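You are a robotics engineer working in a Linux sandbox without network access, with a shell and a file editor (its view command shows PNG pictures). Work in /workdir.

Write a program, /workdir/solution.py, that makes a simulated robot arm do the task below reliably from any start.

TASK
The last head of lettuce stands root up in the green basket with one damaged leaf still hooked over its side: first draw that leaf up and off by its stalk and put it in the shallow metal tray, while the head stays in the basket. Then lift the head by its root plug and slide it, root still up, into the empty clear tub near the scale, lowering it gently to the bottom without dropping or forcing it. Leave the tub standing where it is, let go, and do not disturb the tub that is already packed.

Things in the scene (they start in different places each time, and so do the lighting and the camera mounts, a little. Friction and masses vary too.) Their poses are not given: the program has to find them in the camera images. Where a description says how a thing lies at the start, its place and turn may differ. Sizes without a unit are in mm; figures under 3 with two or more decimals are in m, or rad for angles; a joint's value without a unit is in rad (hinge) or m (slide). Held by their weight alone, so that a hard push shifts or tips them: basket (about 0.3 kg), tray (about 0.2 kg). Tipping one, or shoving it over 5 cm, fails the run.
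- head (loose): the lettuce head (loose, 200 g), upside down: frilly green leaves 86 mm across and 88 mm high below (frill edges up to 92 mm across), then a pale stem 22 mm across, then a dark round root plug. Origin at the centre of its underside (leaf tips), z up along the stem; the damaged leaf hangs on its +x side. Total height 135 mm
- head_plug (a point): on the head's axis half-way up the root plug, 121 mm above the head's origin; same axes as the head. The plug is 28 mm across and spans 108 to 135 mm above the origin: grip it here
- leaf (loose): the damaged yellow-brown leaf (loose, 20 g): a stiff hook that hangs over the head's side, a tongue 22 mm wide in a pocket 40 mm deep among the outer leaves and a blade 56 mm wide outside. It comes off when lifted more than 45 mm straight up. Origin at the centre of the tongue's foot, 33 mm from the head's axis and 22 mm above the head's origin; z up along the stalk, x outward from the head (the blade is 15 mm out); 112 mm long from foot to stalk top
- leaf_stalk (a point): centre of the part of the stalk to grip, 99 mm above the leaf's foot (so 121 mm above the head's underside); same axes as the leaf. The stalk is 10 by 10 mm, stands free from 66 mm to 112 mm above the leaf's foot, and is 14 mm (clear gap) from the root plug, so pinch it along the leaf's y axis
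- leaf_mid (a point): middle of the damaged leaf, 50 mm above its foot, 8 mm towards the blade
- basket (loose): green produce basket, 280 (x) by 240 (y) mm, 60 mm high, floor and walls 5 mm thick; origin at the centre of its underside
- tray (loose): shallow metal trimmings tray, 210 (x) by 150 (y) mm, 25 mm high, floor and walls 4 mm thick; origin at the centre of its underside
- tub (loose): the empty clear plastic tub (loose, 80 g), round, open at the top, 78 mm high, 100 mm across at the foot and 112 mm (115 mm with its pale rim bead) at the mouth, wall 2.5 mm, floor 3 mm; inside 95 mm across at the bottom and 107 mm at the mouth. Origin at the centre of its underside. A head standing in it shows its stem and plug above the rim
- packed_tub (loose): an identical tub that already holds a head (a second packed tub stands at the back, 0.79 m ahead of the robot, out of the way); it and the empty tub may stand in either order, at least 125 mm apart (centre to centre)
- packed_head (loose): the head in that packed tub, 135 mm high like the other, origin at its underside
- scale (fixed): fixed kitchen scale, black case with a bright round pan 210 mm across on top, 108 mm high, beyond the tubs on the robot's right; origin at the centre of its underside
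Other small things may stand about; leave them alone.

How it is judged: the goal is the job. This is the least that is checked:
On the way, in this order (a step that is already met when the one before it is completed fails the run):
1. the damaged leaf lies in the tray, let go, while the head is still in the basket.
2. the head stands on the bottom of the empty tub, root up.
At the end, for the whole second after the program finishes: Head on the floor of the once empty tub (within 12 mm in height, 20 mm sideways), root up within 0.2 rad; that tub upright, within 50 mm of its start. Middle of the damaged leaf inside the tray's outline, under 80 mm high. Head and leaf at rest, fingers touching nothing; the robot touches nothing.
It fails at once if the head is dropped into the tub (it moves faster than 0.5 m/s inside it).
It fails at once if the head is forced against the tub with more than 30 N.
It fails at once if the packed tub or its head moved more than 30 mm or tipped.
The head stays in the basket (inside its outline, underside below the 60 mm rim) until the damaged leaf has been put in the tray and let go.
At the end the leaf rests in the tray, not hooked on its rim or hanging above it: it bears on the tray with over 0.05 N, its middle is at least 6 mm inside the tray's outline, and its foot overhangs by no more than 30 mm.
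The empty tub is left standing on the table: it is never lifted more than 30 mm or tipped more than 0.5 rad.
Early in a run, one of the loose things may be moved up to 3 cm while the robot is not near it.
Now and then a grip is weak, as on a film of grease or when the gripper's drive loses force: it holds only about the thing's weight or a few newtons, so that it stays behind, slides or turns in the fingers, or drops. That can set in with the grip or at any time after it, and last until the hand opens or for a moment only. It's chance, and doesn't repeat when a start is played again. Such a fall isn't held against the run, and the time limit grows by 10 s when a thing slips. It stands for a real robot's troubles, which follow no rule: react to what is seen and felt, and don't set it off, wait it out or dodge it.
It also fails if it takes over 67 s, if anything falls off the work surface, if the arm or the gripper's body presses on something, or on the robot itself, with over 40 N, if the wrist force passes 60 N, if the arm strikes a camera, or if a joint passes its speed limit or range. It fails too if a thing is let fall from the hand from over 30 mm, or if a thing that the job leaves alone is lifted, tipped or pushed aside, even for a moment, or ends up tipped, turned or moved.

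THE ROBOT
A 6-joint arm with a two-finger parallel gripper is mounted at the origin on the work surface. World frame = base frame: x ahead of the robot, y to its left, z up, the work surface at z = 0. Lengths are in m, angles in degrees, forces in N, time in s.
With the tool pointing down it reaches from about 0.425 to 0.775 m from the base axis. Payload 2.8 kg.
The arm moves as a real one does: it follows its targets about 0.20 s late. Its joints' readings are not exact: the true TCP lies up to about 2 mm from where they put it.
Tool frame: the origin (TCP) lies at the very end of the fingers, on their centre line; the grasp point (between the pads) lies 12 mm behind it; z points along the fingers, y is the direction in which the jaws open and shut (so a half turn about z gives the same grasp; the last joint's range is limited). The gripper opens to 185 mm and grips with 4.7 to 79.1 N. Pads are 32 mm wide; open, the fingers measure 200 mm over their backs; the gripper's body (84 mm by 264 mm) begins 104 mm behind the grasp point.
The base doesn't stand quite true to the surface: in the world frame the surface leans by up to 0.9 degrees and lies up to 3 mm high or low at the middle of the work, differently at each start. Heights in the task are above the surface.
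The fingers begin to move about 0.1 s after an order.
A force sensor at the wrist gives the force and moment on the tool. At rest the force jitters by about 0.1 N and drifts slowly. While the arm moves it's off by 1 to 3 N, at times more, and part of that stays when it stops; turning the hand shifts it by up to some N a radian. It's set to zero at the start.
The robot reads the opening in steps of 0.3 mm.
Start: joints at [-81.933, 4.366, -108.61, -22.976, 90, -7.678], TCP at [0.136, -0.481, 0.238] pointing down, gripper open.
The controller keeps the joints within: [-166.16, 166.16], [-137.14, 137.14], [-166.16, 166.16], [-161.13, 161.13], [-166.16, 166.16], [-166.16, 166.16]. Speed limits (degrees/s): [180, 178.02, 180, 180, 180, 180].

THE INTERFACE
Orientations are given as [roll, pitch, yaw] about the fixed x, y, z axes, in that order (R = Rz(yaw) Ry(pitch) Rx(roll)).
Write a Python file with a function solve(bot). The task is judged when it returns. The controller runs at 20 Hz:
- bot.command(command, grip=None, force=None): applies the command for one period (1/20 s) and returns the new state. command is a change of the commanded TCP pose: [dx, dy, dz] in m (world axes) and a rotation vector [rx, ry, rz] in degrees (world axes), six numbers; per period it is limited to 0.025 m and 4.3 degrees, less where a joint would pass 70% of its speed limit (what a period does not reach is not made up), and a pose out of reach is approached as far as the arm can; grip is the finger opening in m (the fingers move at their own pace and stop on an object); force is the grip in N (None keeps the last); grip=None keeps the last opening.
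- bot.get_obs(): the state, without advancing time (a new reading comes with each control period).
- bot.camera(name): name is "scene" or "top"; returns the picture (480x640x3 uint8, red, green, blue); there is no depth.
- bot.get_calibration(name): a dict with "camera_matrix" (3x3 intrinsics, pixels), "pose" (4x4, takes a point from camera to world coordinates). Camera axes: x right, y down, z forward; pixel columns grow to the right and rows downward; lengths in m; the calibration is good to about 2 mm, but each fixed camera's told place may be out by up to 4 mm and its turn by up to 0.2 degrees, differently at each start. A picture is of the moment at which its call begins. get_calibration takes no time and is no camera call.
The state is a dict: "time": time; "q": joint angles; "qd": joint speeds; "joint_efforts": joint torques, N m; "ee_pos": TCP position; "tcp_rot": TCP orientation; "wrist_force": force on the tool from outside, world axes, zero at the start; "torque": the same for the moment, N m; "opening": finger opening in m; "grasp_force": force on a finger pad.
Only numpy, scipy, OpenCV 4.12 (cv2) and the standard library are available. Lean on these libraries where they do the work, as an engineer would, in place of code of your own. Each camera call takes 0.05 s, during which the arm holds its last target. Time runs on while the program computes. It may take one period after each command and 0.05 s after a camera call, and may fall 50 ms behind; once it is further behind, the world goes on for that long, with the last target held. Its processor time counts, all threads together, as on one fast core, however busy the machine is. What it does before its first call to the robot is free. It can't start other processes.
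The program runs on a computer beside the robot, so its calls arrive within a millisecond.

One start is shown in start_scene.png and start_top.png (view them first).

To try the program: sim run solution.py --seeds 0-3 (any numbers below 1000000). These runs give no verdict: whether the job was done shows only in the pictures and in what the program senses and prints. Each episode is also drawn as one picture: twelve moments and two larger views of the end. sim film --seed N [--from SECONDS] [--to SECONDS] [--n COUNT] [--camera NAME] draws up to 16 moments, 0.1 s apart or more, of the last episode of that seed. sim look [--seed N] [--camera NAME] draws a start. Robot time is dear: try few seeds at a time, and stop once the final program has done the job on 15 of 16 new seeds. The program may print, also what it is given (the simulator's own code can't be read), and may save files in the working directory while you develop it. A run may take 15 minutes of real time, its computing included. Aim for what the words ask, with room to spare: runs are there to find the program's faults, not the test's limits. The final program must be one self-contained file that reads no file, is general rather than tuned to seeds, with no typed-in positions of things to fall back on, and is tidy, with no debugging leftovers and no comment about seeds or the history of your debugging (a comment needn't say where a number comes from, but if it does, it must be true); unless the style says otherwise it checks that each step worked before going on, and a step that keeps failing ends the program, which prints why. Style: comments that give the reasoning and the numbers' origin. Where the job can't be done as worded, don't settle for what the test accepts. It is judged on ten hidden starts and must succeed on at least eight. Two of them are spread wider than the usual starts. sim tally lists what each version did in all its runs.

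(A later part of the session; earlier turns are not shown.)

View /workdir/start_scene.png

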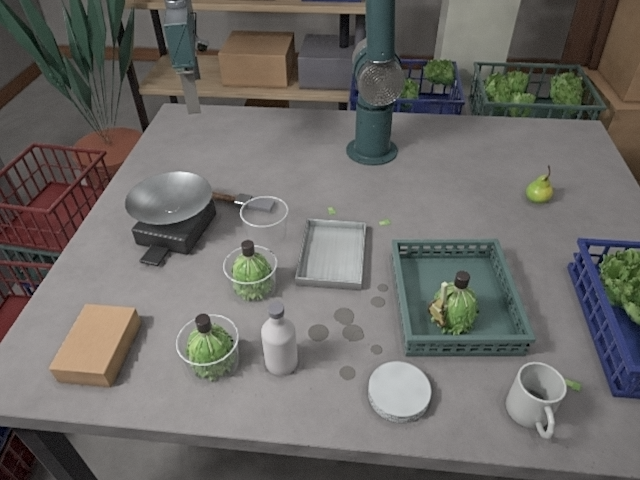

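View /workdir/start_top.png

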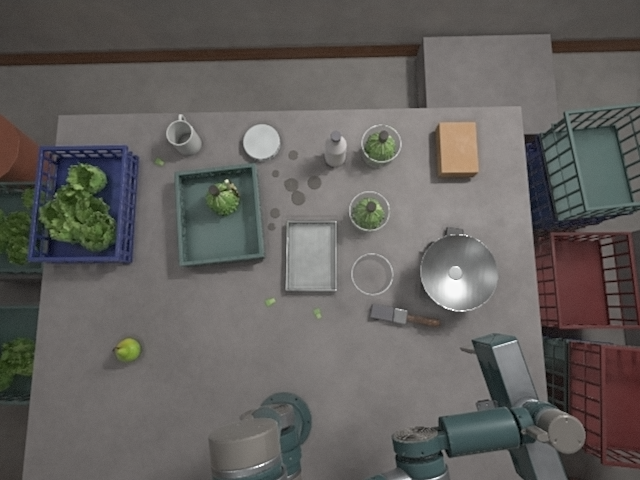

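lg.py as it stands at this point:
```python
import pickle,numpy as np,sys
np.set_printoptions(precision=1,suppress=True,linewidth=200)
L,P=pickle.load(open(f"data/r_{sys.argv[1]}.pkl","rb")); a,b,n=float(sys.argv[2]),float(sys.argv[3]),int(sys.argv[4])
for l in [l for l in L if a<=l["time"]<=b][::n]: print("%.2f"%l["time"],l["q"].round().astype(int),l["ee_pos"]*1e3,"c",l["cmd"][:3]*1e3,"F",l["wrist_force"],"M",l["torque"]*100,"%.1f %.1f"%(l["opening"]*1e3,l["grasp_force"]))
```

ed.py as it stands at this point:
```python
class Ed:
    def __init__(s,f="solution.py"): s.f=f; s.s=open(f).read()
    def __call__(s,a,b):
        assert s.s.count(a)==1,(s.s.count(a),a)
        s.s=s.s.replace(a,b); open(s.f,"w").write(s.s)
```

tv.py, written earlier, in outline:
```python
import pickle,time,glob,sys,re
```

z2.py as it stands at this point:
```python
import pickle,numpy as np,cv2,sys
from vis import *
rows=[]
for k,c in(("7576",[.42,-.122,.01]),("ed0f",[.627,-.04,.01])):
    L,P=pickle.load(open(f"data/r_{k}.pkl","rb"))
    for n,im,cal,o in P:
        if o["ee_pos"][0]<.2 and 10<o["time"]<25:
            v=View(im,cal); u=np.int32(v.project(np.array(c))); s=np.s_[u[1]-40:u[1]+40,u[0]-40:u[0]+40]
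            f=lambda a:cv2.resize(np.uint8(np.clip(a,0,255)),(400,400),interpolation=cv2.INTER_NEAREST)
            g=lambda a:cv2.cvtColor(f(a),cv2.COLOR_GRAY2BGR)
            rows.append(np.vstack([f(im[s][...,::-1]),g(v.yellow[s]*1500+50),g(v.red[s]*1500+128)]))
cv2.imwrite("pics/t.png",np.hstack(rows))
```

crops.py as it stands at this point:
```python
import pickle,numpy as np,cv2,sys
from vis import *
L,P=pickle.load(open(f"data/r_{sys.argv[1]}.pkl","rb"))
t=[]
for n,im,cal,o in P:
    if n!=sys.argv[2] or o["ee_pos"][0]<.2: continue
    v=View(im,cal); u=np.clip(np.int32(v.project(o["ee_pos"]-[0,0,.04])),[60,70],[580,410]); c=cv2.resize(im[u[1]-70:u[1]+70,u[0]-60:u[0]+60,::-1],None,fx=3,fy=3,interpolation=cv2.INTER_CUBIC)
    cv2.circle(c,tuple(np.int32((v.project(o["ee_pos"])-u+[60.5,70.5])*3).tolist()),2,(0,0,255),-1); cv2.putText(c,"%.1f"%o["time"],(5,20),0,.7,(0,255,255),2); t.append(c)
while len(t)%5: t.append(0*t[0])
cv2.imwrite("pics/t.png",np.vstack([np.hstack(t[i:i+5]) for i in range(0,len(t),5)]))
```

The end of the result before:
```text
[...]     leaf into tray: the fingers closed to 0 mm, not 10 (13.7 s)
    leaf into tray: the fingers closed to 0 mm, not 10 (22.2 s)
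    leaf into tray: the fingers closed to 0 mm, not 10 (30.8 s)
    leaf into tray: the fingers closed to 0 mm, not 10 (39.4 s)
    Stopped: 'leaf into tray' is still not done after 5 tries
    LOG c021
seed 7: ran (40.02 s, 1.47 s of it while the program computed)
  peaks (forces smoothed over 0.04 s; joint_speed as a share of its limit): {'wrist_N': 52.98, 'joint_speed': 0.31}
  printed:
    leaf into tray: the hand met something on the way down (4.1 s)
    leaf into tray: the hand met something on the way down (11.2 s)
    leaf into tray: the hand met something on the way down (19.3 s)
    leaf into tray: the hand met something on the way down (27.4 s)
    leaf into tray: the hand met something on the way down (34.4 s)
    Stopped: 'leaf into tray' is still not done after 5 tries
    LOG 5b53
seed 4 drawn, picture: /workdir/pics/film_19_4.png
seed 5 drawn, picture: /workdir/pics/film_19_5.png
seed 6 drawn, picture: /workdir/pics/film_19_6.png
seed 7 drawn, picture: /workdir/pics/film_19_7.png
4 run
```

```bash
cd /workdir; python3 lg.py faff 2.5 5.4 3; python3 lg.py 5b53 3.7 4.6 1; python3 crops.py faff scene
```

View /workdir/pics/film_19_7.png

```text
2.51 [  7  17 -95 -23  90  59] [567.7 136.7 227.9] c [-2.2  8.5 -0.1] F [ 0.6  0.1 -0. ] M [15.6 -3.4 -0.5] 35.9 0.0
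2.66 [ 12  18 -94 -23  90  63] [557.1 183.8 227.2] c [-0.1  0.4 -0. ] F [0.5 1.4 0.5] M [19.4  2.2  1.3] 35.9 0.0
2.81 [ 13  18 -94 -22  90  64] [552.  200.9 226.5] c [0. 0. 0.] F [0.5 0.4 0.1] M [10.8 -0.4  0. ] 35.9 0.0
3.01 [ 14  18 -94 -22  90  64] [550.7 203.9 225.4] c [ 0.   0.  -1.6] F [ 0.9 -0.5 -0. ] M [-0.9 -3.   0.6] 35.9 0.0
3.16 [ 14  18 -94 -23  90  64] [551.1 204.6 224.2] c [ 0.   0.  -6.5] F [ 0.7 -0.9  1. ] M [-1.8  0.6  0.3] 35.9 0.0
3.31 [ 14  19 -96 -25  90  64] [551.9 205.3 212.9] c [ 0.   0.  -6.9] F [ 1.2 -1.   1. ] M [-0.  -1.6  0.6] 35.9 0.0
3.46 [ 14  21 -98 -29  90  64] [551.2 205.3 193.1] c [ 0.   0.  -6.5] F [ 1.6 -1.1 -0.2] M [-1.3 -3.3  1.5] 35.9 0.0
3.61 [  14   22 -100  -32   90   64] [550.9 205.2 173.2] c [ 0.   0.  -1.6] F [ 1.1  0.4 -0.3] M [-0.4 -4.1  0.1] 35.9 0.0
3.76 [  14   23 -102  -35   90   64] [550.1 205.  160. ] c [ 0.   0.  -1.7] F [ 0.8 -0.4 -0.6] M [-0.4 -2.   0.5] 35.9 0.0
3.91 [  14   24 -102  -36   90   64] [550.8 205.3 155.3] c [ 0.   0.  -3.3] F [ 0.6 -0.7  0.1] M [ 0.1 -3.6 -0.9] 35.9 0.0
4.06 [  14   24 -103  -38   90   64] [550.4 205.5 146.9] c [ 0.   0.  -3.3] F [ 0.6 -0.6 -0.2] M [-1.3 -1.9  0.3] 35.9 0.0
4.21 [  14   25 -104  -39   90   64] [549.9 205.5 136.5] c [ 0.   0.  -3.3] F [ 1.1 -0.8 -0.1] M [-0.5 -1.6  0.8] 35.9 0.0
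4.36 [  14   27 -105  -41   90   64] [549.8 205.5 126.5] c [ 0.   0.  -1.7] F [ 0.9 -0.5 -0.2] M [ 0.3 -3.2  0.5] 35.9 0.0
4.51 [  14   27 -105  -43   90   64] [549.4 205.2 118.3] c [0. 0. 0.] F [ 1.2 -0.6 -0.6] M [-0.4 -3.6 -0.4] 35.9 0.0
4.66 [  14   28 -106  -43   90   64] [549.7 205.3 116.2] c [0. 0. 0.] F [ 1.2 -0.6 -0.1] M [-0.7 -2.7  0.6] 35.9 0.0
4.81 [  14   28 -106  -43   90   64] [550.  205.4 116.2] c [0. 0. 0.] F [ 0.9 -0.8  0.1] M [-0.  -5.   0.2] 31.8 0.0
4.96 [  14   28 -106  -43   90   64] [550.  205.4 115.9] c [0. 0. 0.] F [ 0.8 -0.5  0.2] M [-0.4 -2.6  0.8] 6.9 0.0
5.11 [  14   28 -106  -43   90   64] [549.9 205.4 115.8] c [0. 0. 0.] F [ 0.7 -0.5 -0. ] M [-0.  -2.6 -0.9] 0.3 0.0
5.26 [  14   28 -106  -43   90   64] [549.9 205.3 115.7] c [0. 0. 0.] F [ 0.8 -0.7  0.1] M [-0.5 -1.9 -0.9] 0.3 0.0
3.73 [  11   23 -102  -35   90  -29] [559.1 174.2 159.8] c [ 0.   0.  -1.7] F [-3.4  0.2 -0.9] M [2.8 6.4 4.4] 35.9 0.0
3.78 [  11   23 -102  -35   90  -29] [559.1 174.3 157.9] c [ 0.   0.  -2.9] F [-3.4  0.2 -0.3] M [3.1 7.  5.3] 35.9 0.0
3.83 [  11   23 -102  -36   90  -29] [559.5 174.5 156.6] c [ 0.   0.  -3.3] F [-3.4  0.2  0.1] M [3.5 6.4 4.4] 35.9 0.0
3.88 [  11   23 -103  -36   90  -29] [559.7 174.6 155.1] c [ 0.   0.  -3.3] F [-3.4  0.3  0.8] M [2.1 6.5 4.4] 35.9 0.0
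3.93 [  11   24 -103  -37   90  -29] [559.8 174.8 152.9] c [ 0.   0.  -3.3] F [-3.3 -0.3  0.8] M [3.7 6.3 5.9] 35.9 0.0
3.98 [  11   24 -103  -37   90  -29] [559.6 174.8 150. ] c [ 0.   0.  -3.3] F [-2.8  0.1  0.3] M [3.7 6.8 4.3] 35.9 0.0
4.03 [  11   24 -103  -38   90  -29] [559.4 174.9 146.7] c [ 0.   0.  -3.3] F [-2.6  0.5 -0. ] M [4.  6.7 3.1] 35.9 0.0
4.08 [  11   25 -104  -39   90  -29] [560.8 175.6 145.3] c [ 0.   0.  -3.3] F [-12.7  -0.9  40.8] M [ 29.9 308.7  18.1] 35.9 21.3
4.13 [  11   25 -104  -40   90  -29] [563.6 176.5 145.9] c [-15.1 -34.2  16.3] F [-12.1  -0.8  42.7] M [ 37.8 306.   18.5] 36.2 21.3
4.18 [  11   25 -104  -40   90  -29] [564.6 176.6 146. ] c [0.  0.  0.4] F [-12.3   1.9  51.2] M [ 83.4 338.5  18.8] 36.2 25.4
4.23 [  11   24 -105  -40   90  -29] [562.7 174.3 145.7] c [0.  0.  1.6] F [-11.6   4.9  46.8] M [184.2 303.6  10.5] 36.2 23.6
4.28 [  10   24 -105  -41   91  -30] [559.7 171.2 145.7] c [0.  0.  3.6] F [-5.2  8.4 38.6] M [277.  110.9  -7.8] 36.2 19.5
4.33 [  10   24 -106  -41   91  -30] [557.6 167.7 146.4] c [0.  0.  6.1] F [-3.3  5.  24.4] M [171.4  36.2  -3.3] 36.2 12.3
4.38 [  10   23 -106  -40   91  -30] [555.6 164.9 147. ] c [0.  0.  8.1] F [-2.2  3.4 17.8] M [120.9  11.5  -1.2] 36.2 9.0
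4.43 [  10   23 -106  -40   90  -30] [553.1 162.3 147.7] c [0.  0.  9.4] F [-1.3  1.6  8.6] M [54.9 -4.   0.7] 35.9 4.1
4.48 [   9   22 -106  -38   90  -30] [549.3 160.1 148.4] c [0.  0.  9.7] F [-2.9  0.5 -0.3] M [12.6  1.4  2.4] 35.9 0.6
4.53 [   9   22 -106  -37   90  -30] [546.1 158.6 150.9] c [0.  0.  9.7] F [-4.3 -0.1 -2.4] M [ 0.  13.4  4.5] 35.9 0.0
4.58 [   9   21 -105  -36   90  -30] [545.1 158.  157. ] c [0.  0.  9.4] F [-3.8  0.3 -1.8] M [1.2 9.5 4.8] 35.9 0.0
```

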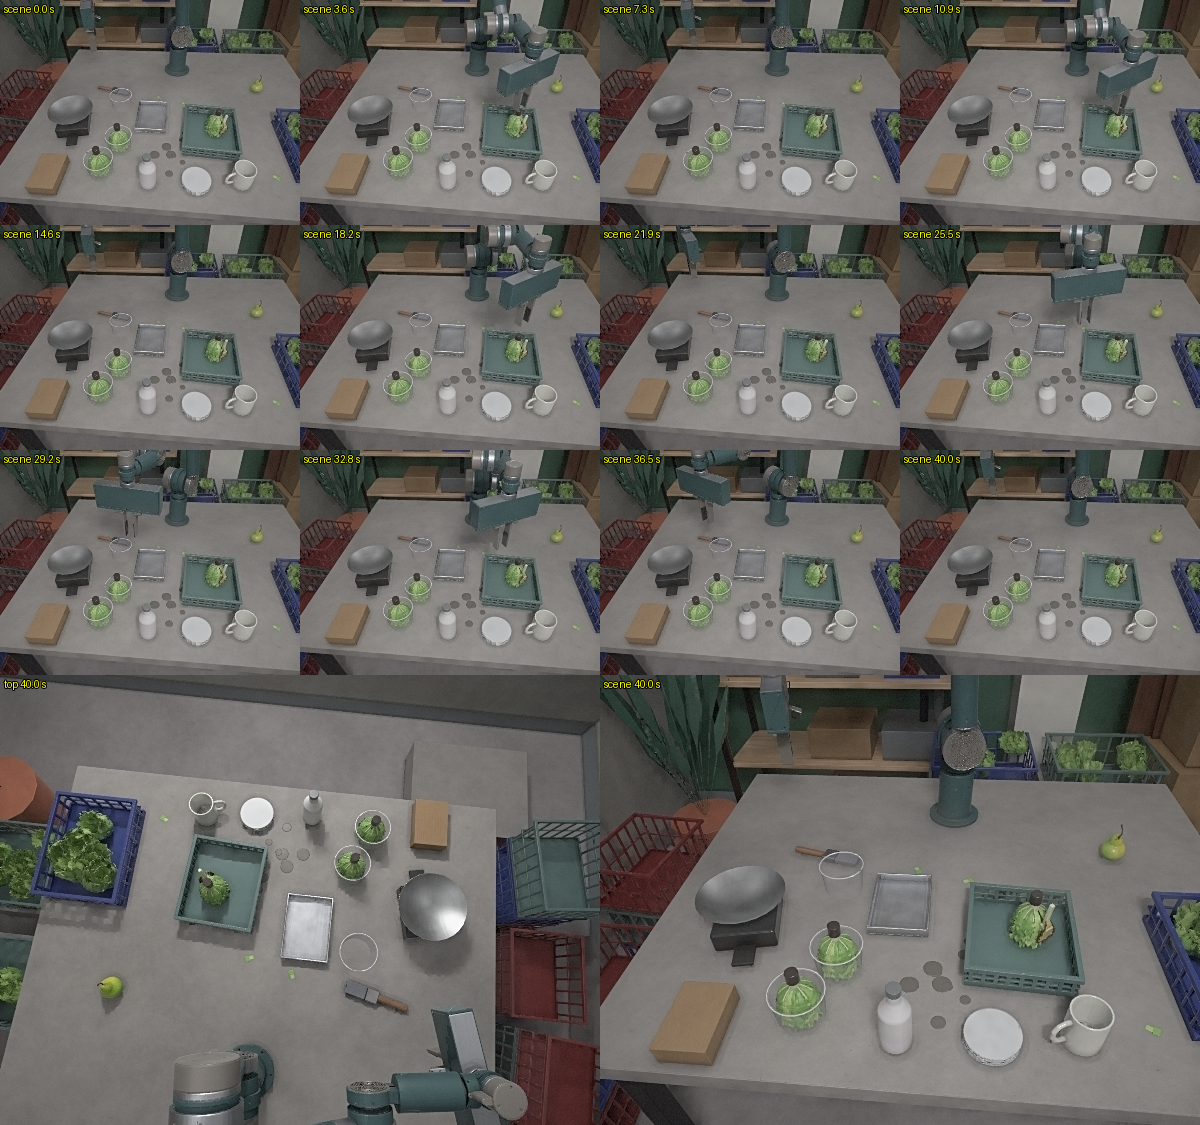

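```bash
cd /workdir; python3 - <<'E'
from ed import Ed
R=Ed()
R('''    def swing(self, goal, speed=0.55):
        self.follow(sweep(self.target, goal), speed)
''','''    def swing(self, goal, speed=0.47):  # the controller's cap is 0.5 m/s
        self.follow(sweep(self.target, goal), speed)
        self.arrive()

    def arrive(self):
        """Let the arm catch up, and make good whatever the controller cut from the commands."""
        self.wait(0.25)
        for _ in range(3):
            if np.linalg.norm(self.point() - self.target[:3]) < 0.005:
                return
            self.wait(0.2)
            if np.abs(self.obs["qd"]).max() < 2:
                self.tcp, self.turn = self.measured()
                self.wait(0.4)
        raise Retry("the arm did not get to its target")
''')
R('''        self.swing(self.home)
        self.wait(0.3)
        tcp, turn = self.measured()
        if np.linalg.norm(tcp - self.tcp) > 0.006:  # the controller cut some command short
            self.wait(0.4)
            self.tcp, self.turn = self.measured()
            self.wait(0.5)
''','''        self.follow(sweep(self.target, self.home), SWING_SPEED)
        self.wait(0.2)
''')
R("speed=0.47):  # the controller's cap is 0.5 m/s","speed=SWING_SPEED):")
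R("TRIES = 5\n","SWING_SPEED = 0.47   # m/s; the controller cuts commands off at 0.5\nTRIES = 5\n")
R('''    arm.swing(at_height(grasp, TRAVEL_H))
    arm.wait(0.2)
    if shift''','''    arm.swing(at_height(grasp, TRAVEL_H))
    if shift''')
R('''        arm.wait(0.2)
        on_floor''','''        on_floor''')
R('''    arm.follow(path, 0.3)
''','''    arm.follow(path, 0.3)
    arm.arrive()
''')
R("or self.move(goal, 0.07, limit)","or self.move(goal, 0.06, limit)")
E
cat solution.py wrap.py > dev.py; sim run dev.py --seeds 4
```

```text
seed 4: ran (34.0 s, 0.75 s of it while the program computed)
  peaks (forces smoothed over 0.04 s; joint_speed as a share of its limit): {'wrist_N': 8.53, 'joint_speed': 0.51}
  printed:
    leaf into tray: done at 16.1 s
    head into tub: done at 32.5 s
    LOG 356c
seed 4 drawn, picture: /workdir/pics/film_20_4.png
1 run
```

View /workdir/pics/film_20_4.png

```bash
cd /workdir; cat > inj.py <<'E'

# development only: lets go of the held thing at a chosen moment, to exercise the recovery
class _Bot2(_Bot):
    t0=None; done=0
    def command(s,c,grip=None,force=None):
        if s.done<len(_INJ):
            w,delay=_INJ[s.done]; o=s.o
            if s.t0 is None and grip==0 and abs(o["opening"]-w)<.002 and o["grasp_force"]>4: s.t0=o["time"]
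            if s.t0 is not None and o["time"]>s.t0+delay:
                if o["time"]<s.t0+delay+.45: return super().command(c,w+.004,force)
                print("injected",w,delay); s.done+=1; s.t0=None
        return super().command(c,grip,force)
_Bot=_Bot2
E
cat > irun.sh <<'E'
(cat solution.py wrap.py inj.py; echo "_INJ=$2") > dev.py; sim run dev.py --seeds $1
E
sh irun.sh 5 "[(.01,1.5)]"; sh irun.sh 6 "[(.028,2.0)]"
```

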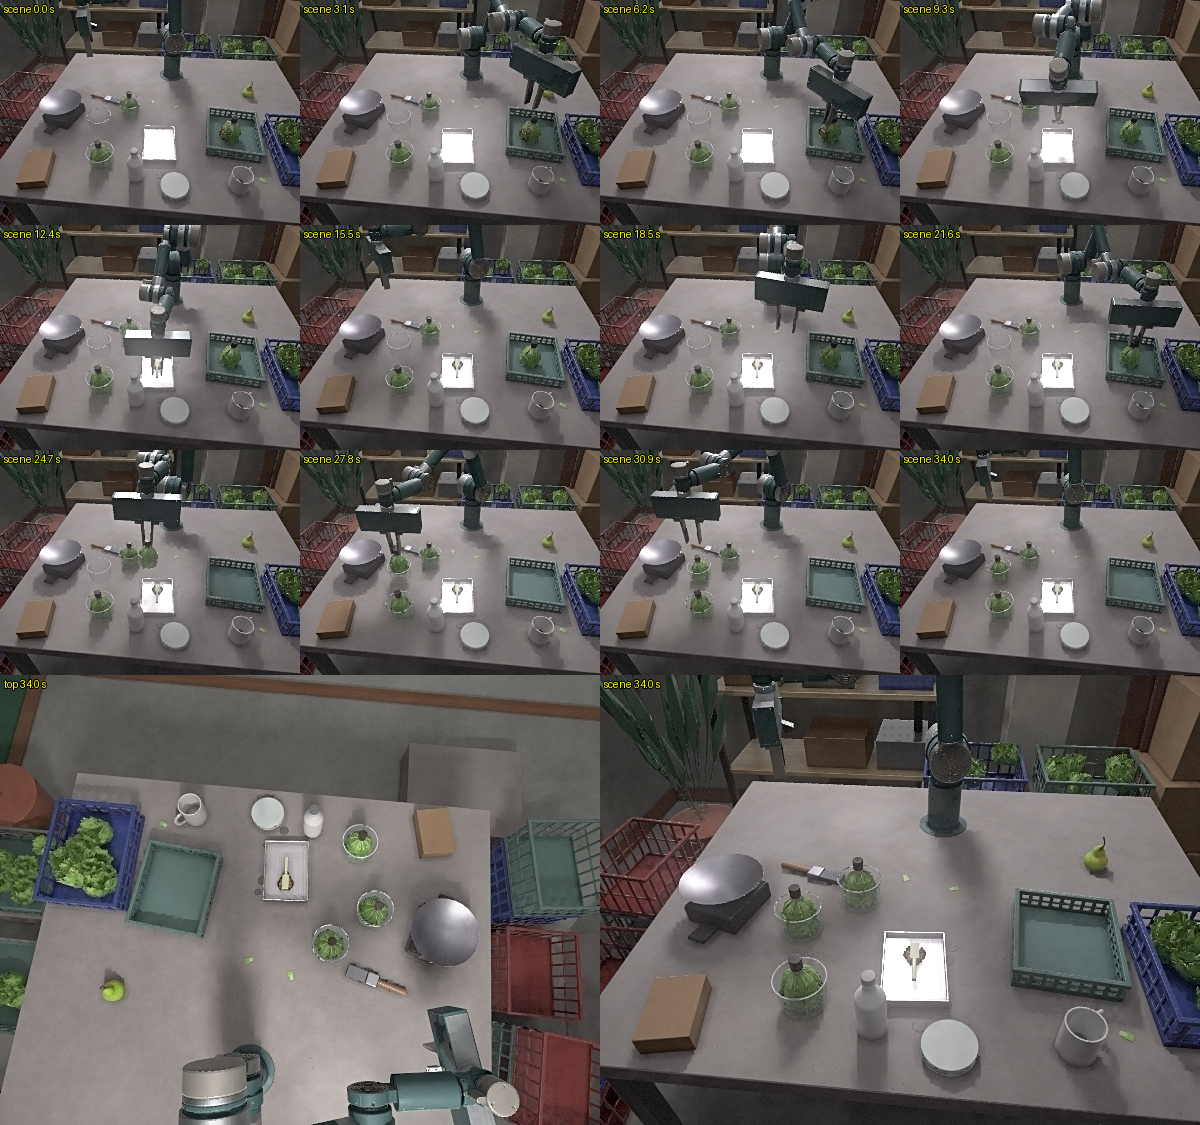

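```text
seed 5: ran (43.6 s, 1.0 s of it while the program computed)
  peaks (forces smoothed over 0.04 s; joint_speed as a share of its limit): {'wrist_N': 7.68, 'joint_speed': 0.48}
  printed:
    injected 0.01 1.5
    leaf into tray: it slipped out of the fingers (7.5 s)
    leaf into tray: done at 26.3 s
    head into tub: done at 42.1 s
    LOG 79d3
seed 5 drawn, picture: /workdir/pics/film_21_5.png
1 run
seed 6: ran (60.03 s, 1.13 s of it while the program computed)
  peaks (forces smoothed over 0.04 s; joint_speed as a share of its limit): {'wrist_N': 8.64, 'joint_speed': 0.39}
  printed:
    leaf into tray: done at 15.3 s
    injected 0.028 2.0
    head into tub: it slipped out of the fingers (23.0 s)
    head into tub: done at 58.5 s
    LOG 0978
seed 6 drawn, picture: /workdir/pics/film_22_6.png
1 run
```

View /workdir/pics/film_21_5.png

View /workdir/pics/film_22_6.png

```bash
cd /workdir; sim tally | tail -4; cat > rp.py <<'E'
# replay the clear-position looks of a log and draw what is perceived
from tv import *
tiles=[]
for k in sys.argv[1:]:
    L,P=pickle.load(open(f"data/r_{k}.pkl","rb")); P=[p for p in P if p[3]["ee_pos"][0]<.2]; V=[View(p[1],p[2]) for p in P]
    b=Bench(V[:2])
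    for i in range(2,len(P),2):
        b.update(V[i:i+2]); print(k,round(P[i][3]["time"],1),"tub",b.tub*1e3); l,p,h=rep(b)
        try: t=time.process_time(); H=b.head(); print("     head",H.plug*1e3,H.axis*100,"body",fit_body(b.views,b.body)*1e3,round(time.process_time()-t,2))
        except Retry as e: print(e); H=None
        for c in ([b.body] if H and H.axis[2]<1 else [])+([l.tip-l.axis*.056] if l and not leaf_in_tray(b,l) else []):
          for v,pp in zip(b.views,P[i:i+2]):
            u=np.int32(v.project(c)); im=cv2.resize(cv2.getRectSubPix(pp[1],(101,101),tuple(map(float,u)))[...,::-1],None,fx=4,fy=4,interpolation=cv2.INTER_CUBIC)
            f=lambda x:tuple(np.int32((v.project(x)-u+50.5)*4).tolist())
            if l: cv2.line(im,f(l.tip),f(l.tip-l.axis*.112),(0,0,255),1); cv2.circle(im,f(l.tip),4,(0,0,255))
            if H: cv2.line(im,f(H.plug),f(H.plug-H.axis*.121),(255,0,255),1); cv2.circle(im,f(H.plug),4,(255,0,255))
            tiles.append(im)
while len(tiles)%4: tiles.append(0*tiles[0])
if tiles: cv2.imwrite("pics/t.png",np.vstack([np.hstack(tiles[i:i+4]) for i in range(0,len(tiles),4)]))
E
python3 rp.py 79d3 0978 | sed 's/array//g'
```

View /workdir/pics/t.png

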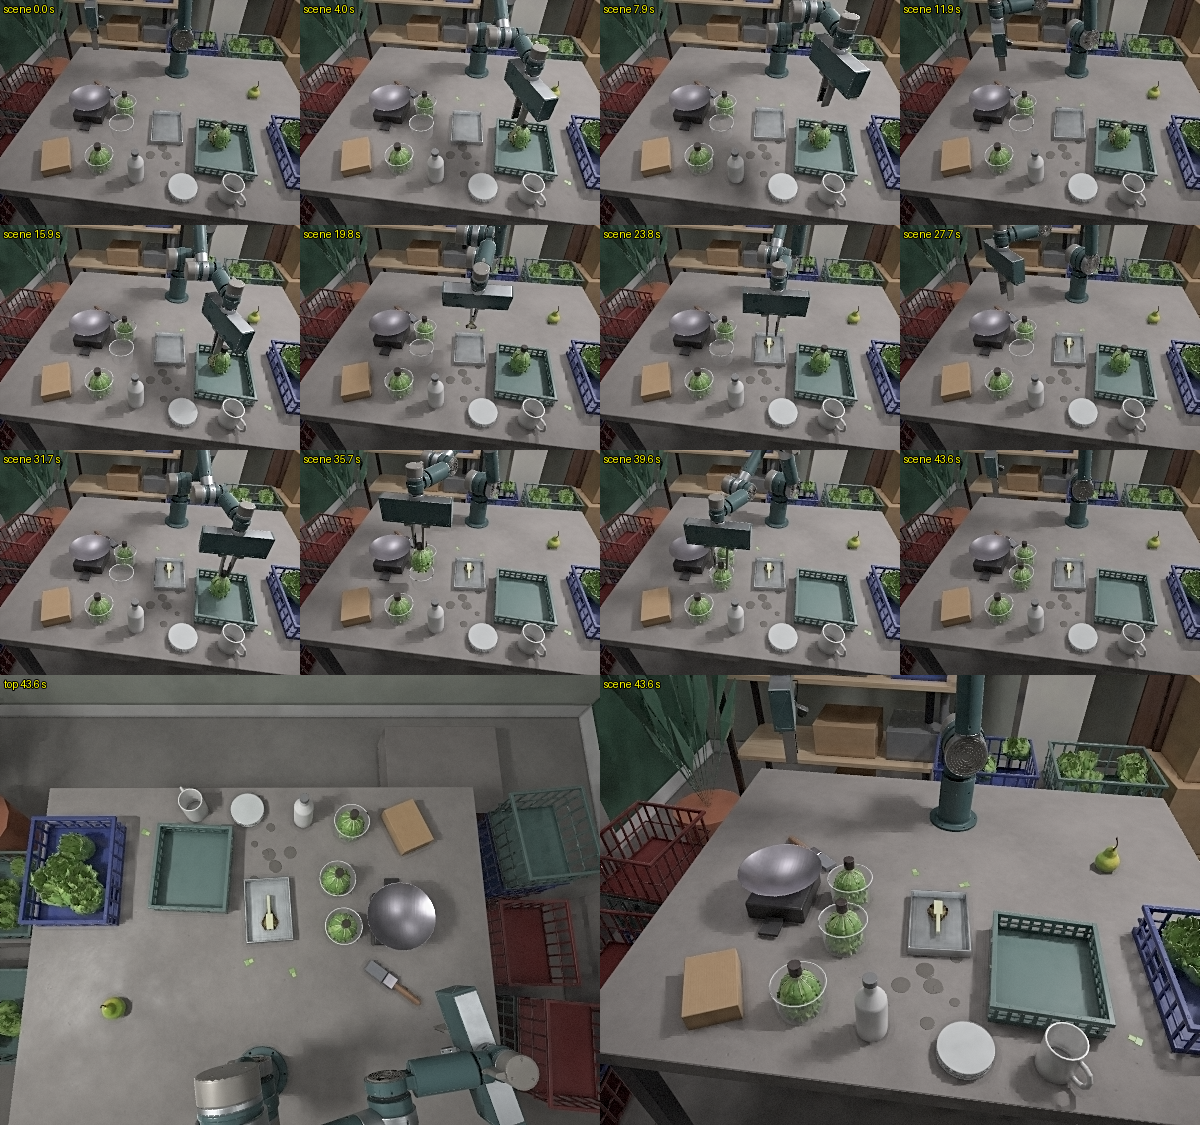

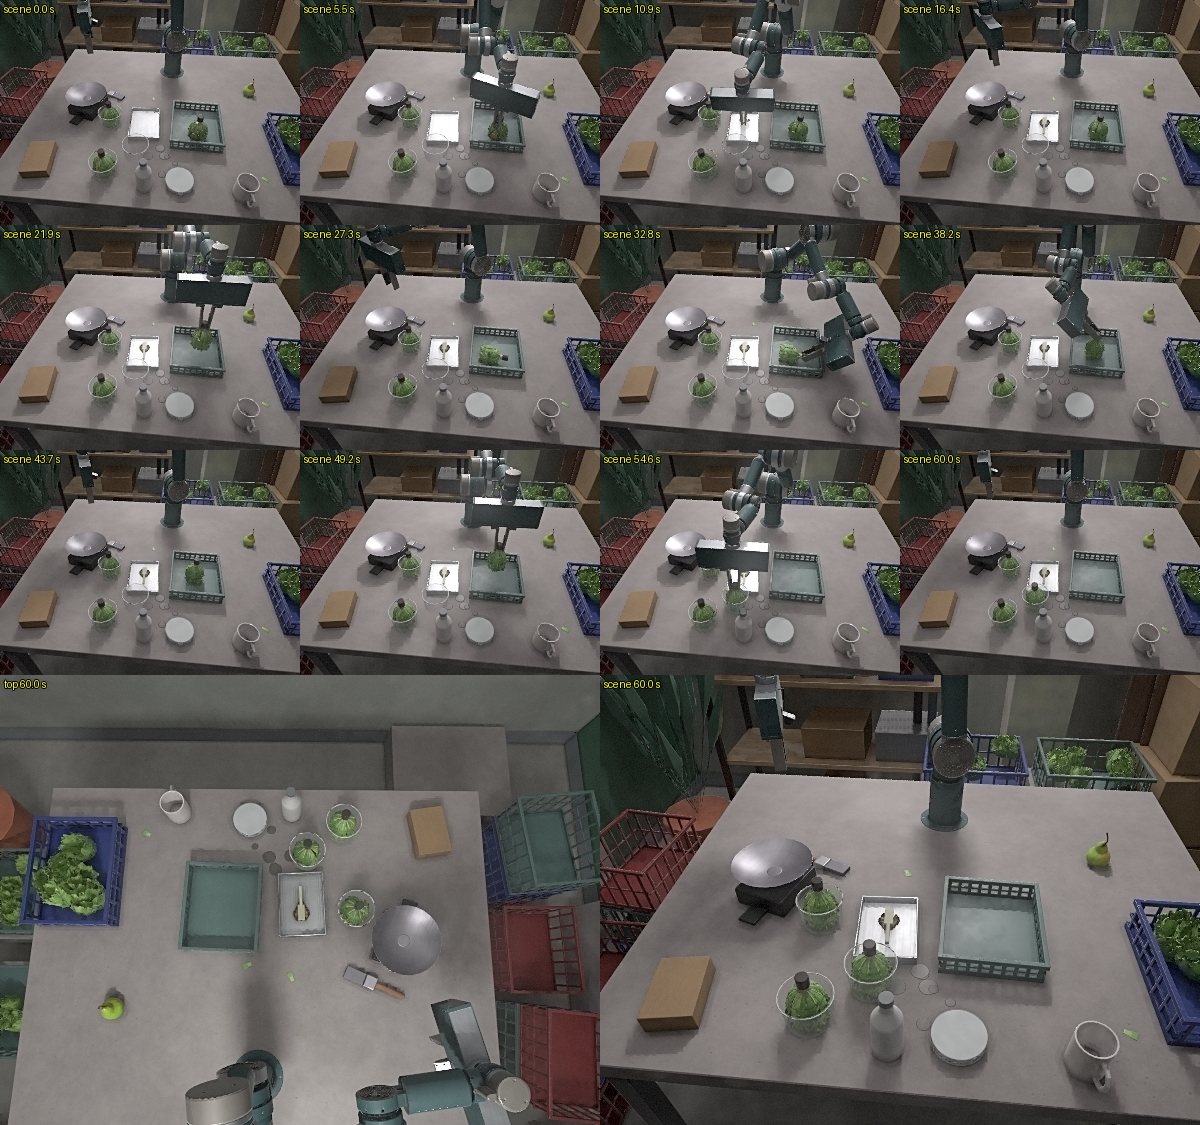

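```text
version 5, dev.py: 1 runs, on seeds 4; peak wrist force 8 N, highest fall 1 mm, largest shift of a thing to be left alone 0 mm
version 6, dev.py: 1 runs, on seeds 5; peak wrist force 8 N, highest fall 38 mm, largest shift of a thing to be left alone 0 mm
version 7, dev.py: 1 runs, on seeds 6; peak wrist force 9 N, highest fall 37 mm, largest shift of a thing to be left alone 0 mm
The program as it stands hasn't run.
79d3 10.5 tub [ 594. -244.   76.]
    {'loose': 0.22, 'plug': [0.87, 0.92, 4.49], 'hook': (226, 44)} body [580. 212.  45.] plug (([590., 217., 135.]), ([  1.,  -7., 101.])) hook [ 19. -41.   7.] loose None ms [132.   6.  13.]
     head [590. 217. 135.] [  0.   0. 100.] body [589. 224.  33.] 0.01
79d3 26.3 tub [ 594. -244.   76.]
    {'loose': 0.64, 'plug': [0.85, 0.85, 4.5], 'hook': (32, 31)} body [580. 208.  45.] plug (([586., 217., 135.]), ([-1., -0., 98.])) hook None loose (([550., -22.,  16.]), ([100.,   6.,  -4.]), True) ms [133.   8.  11.]
     head [586. 217. 135.] [  0.   0. 100.] body [587. 217.  37.] 0.01
79d3 42.1 tub [ 594. -244.   76.]
    {'loose': 0.64, 'plug': [0.91, 1.29, 2.14], 'hook': (63, 60)} body [ 588. -240.   45.] plug (([ 599., -245.,  125.]), ([ 6., -4., 84.])) hook None loose (([550., -22.,  18.]), ([100.,   6.,   0.]), True) ms [137.   6.  11.]
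     head [ 599. -245.  125.] [  0.   0. 100.] body [ 592. -241.   40.] 0.01
0978 15.3 tub [ 705. -149.   75.]
    {'loose': 0.61, 'plug': [0.62, 0.67, 0.55], 'hook': (28, 26)} body [556. 124.  45.] plug (([569., 133., 128.]), ([ 5.,  1., 93.])) hook None loose (([ 594., -126.,   16.]), ([100.,   9.,   0.]), True) ms [123.   7.  11.]
     head [569. 133. 128.] [  0.   0. 100.] body [564. 132.  35.] 0.01
0978 25.9 tub [ 705. -149.   76.]
    {'loose': 0.59, 'plug': [-0.33, -0.19, 10.04]} body [568.  84.  45.] plug None hook None loose (([ 593., -126.,   15.]), ([100.,   9.,   0.]), True) ms [135.   7.   0.]
     head [579. 165.  48.] [12. 99.  5.] body [570.  88.  45.] 0.22
0978 43.0 tub [ 705. -149.   76.]
    {'loose': 0.61, 'plug': [0.68, 0.72, 0.89], 'hook': (47, 36)} body [516. 112.  45.] plug (([526., 118., 129.]), ([ 5.,  0., 93.])) hook None loose (([ 594., -127.,   16.]), ([100.,   6.,   0.]), True) ms [135.   7.  12.]
     head [526. 118. 129.] [  0.   0. 100.] body [521. 118.  36.] 0.01
0978 58.5 tub [ 705. -149.   75.]
    {'loose': 0.62, 'plug': [0.66, 1.01, 1.38], 'hook': (61, 56)} body [ 700. -148.   45.] plug (([ 708., -148.,  126.]), ([ 9.,  0., 80.])) hook None loose (([ 594., -126.,   16.]), ([100.,   9.,   0.]), True) ms [125.   8.  11.]
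     head [ 708. -148.  126.] [  0.   0. 100.] body [ 699. -149.   46.] 0.01
```

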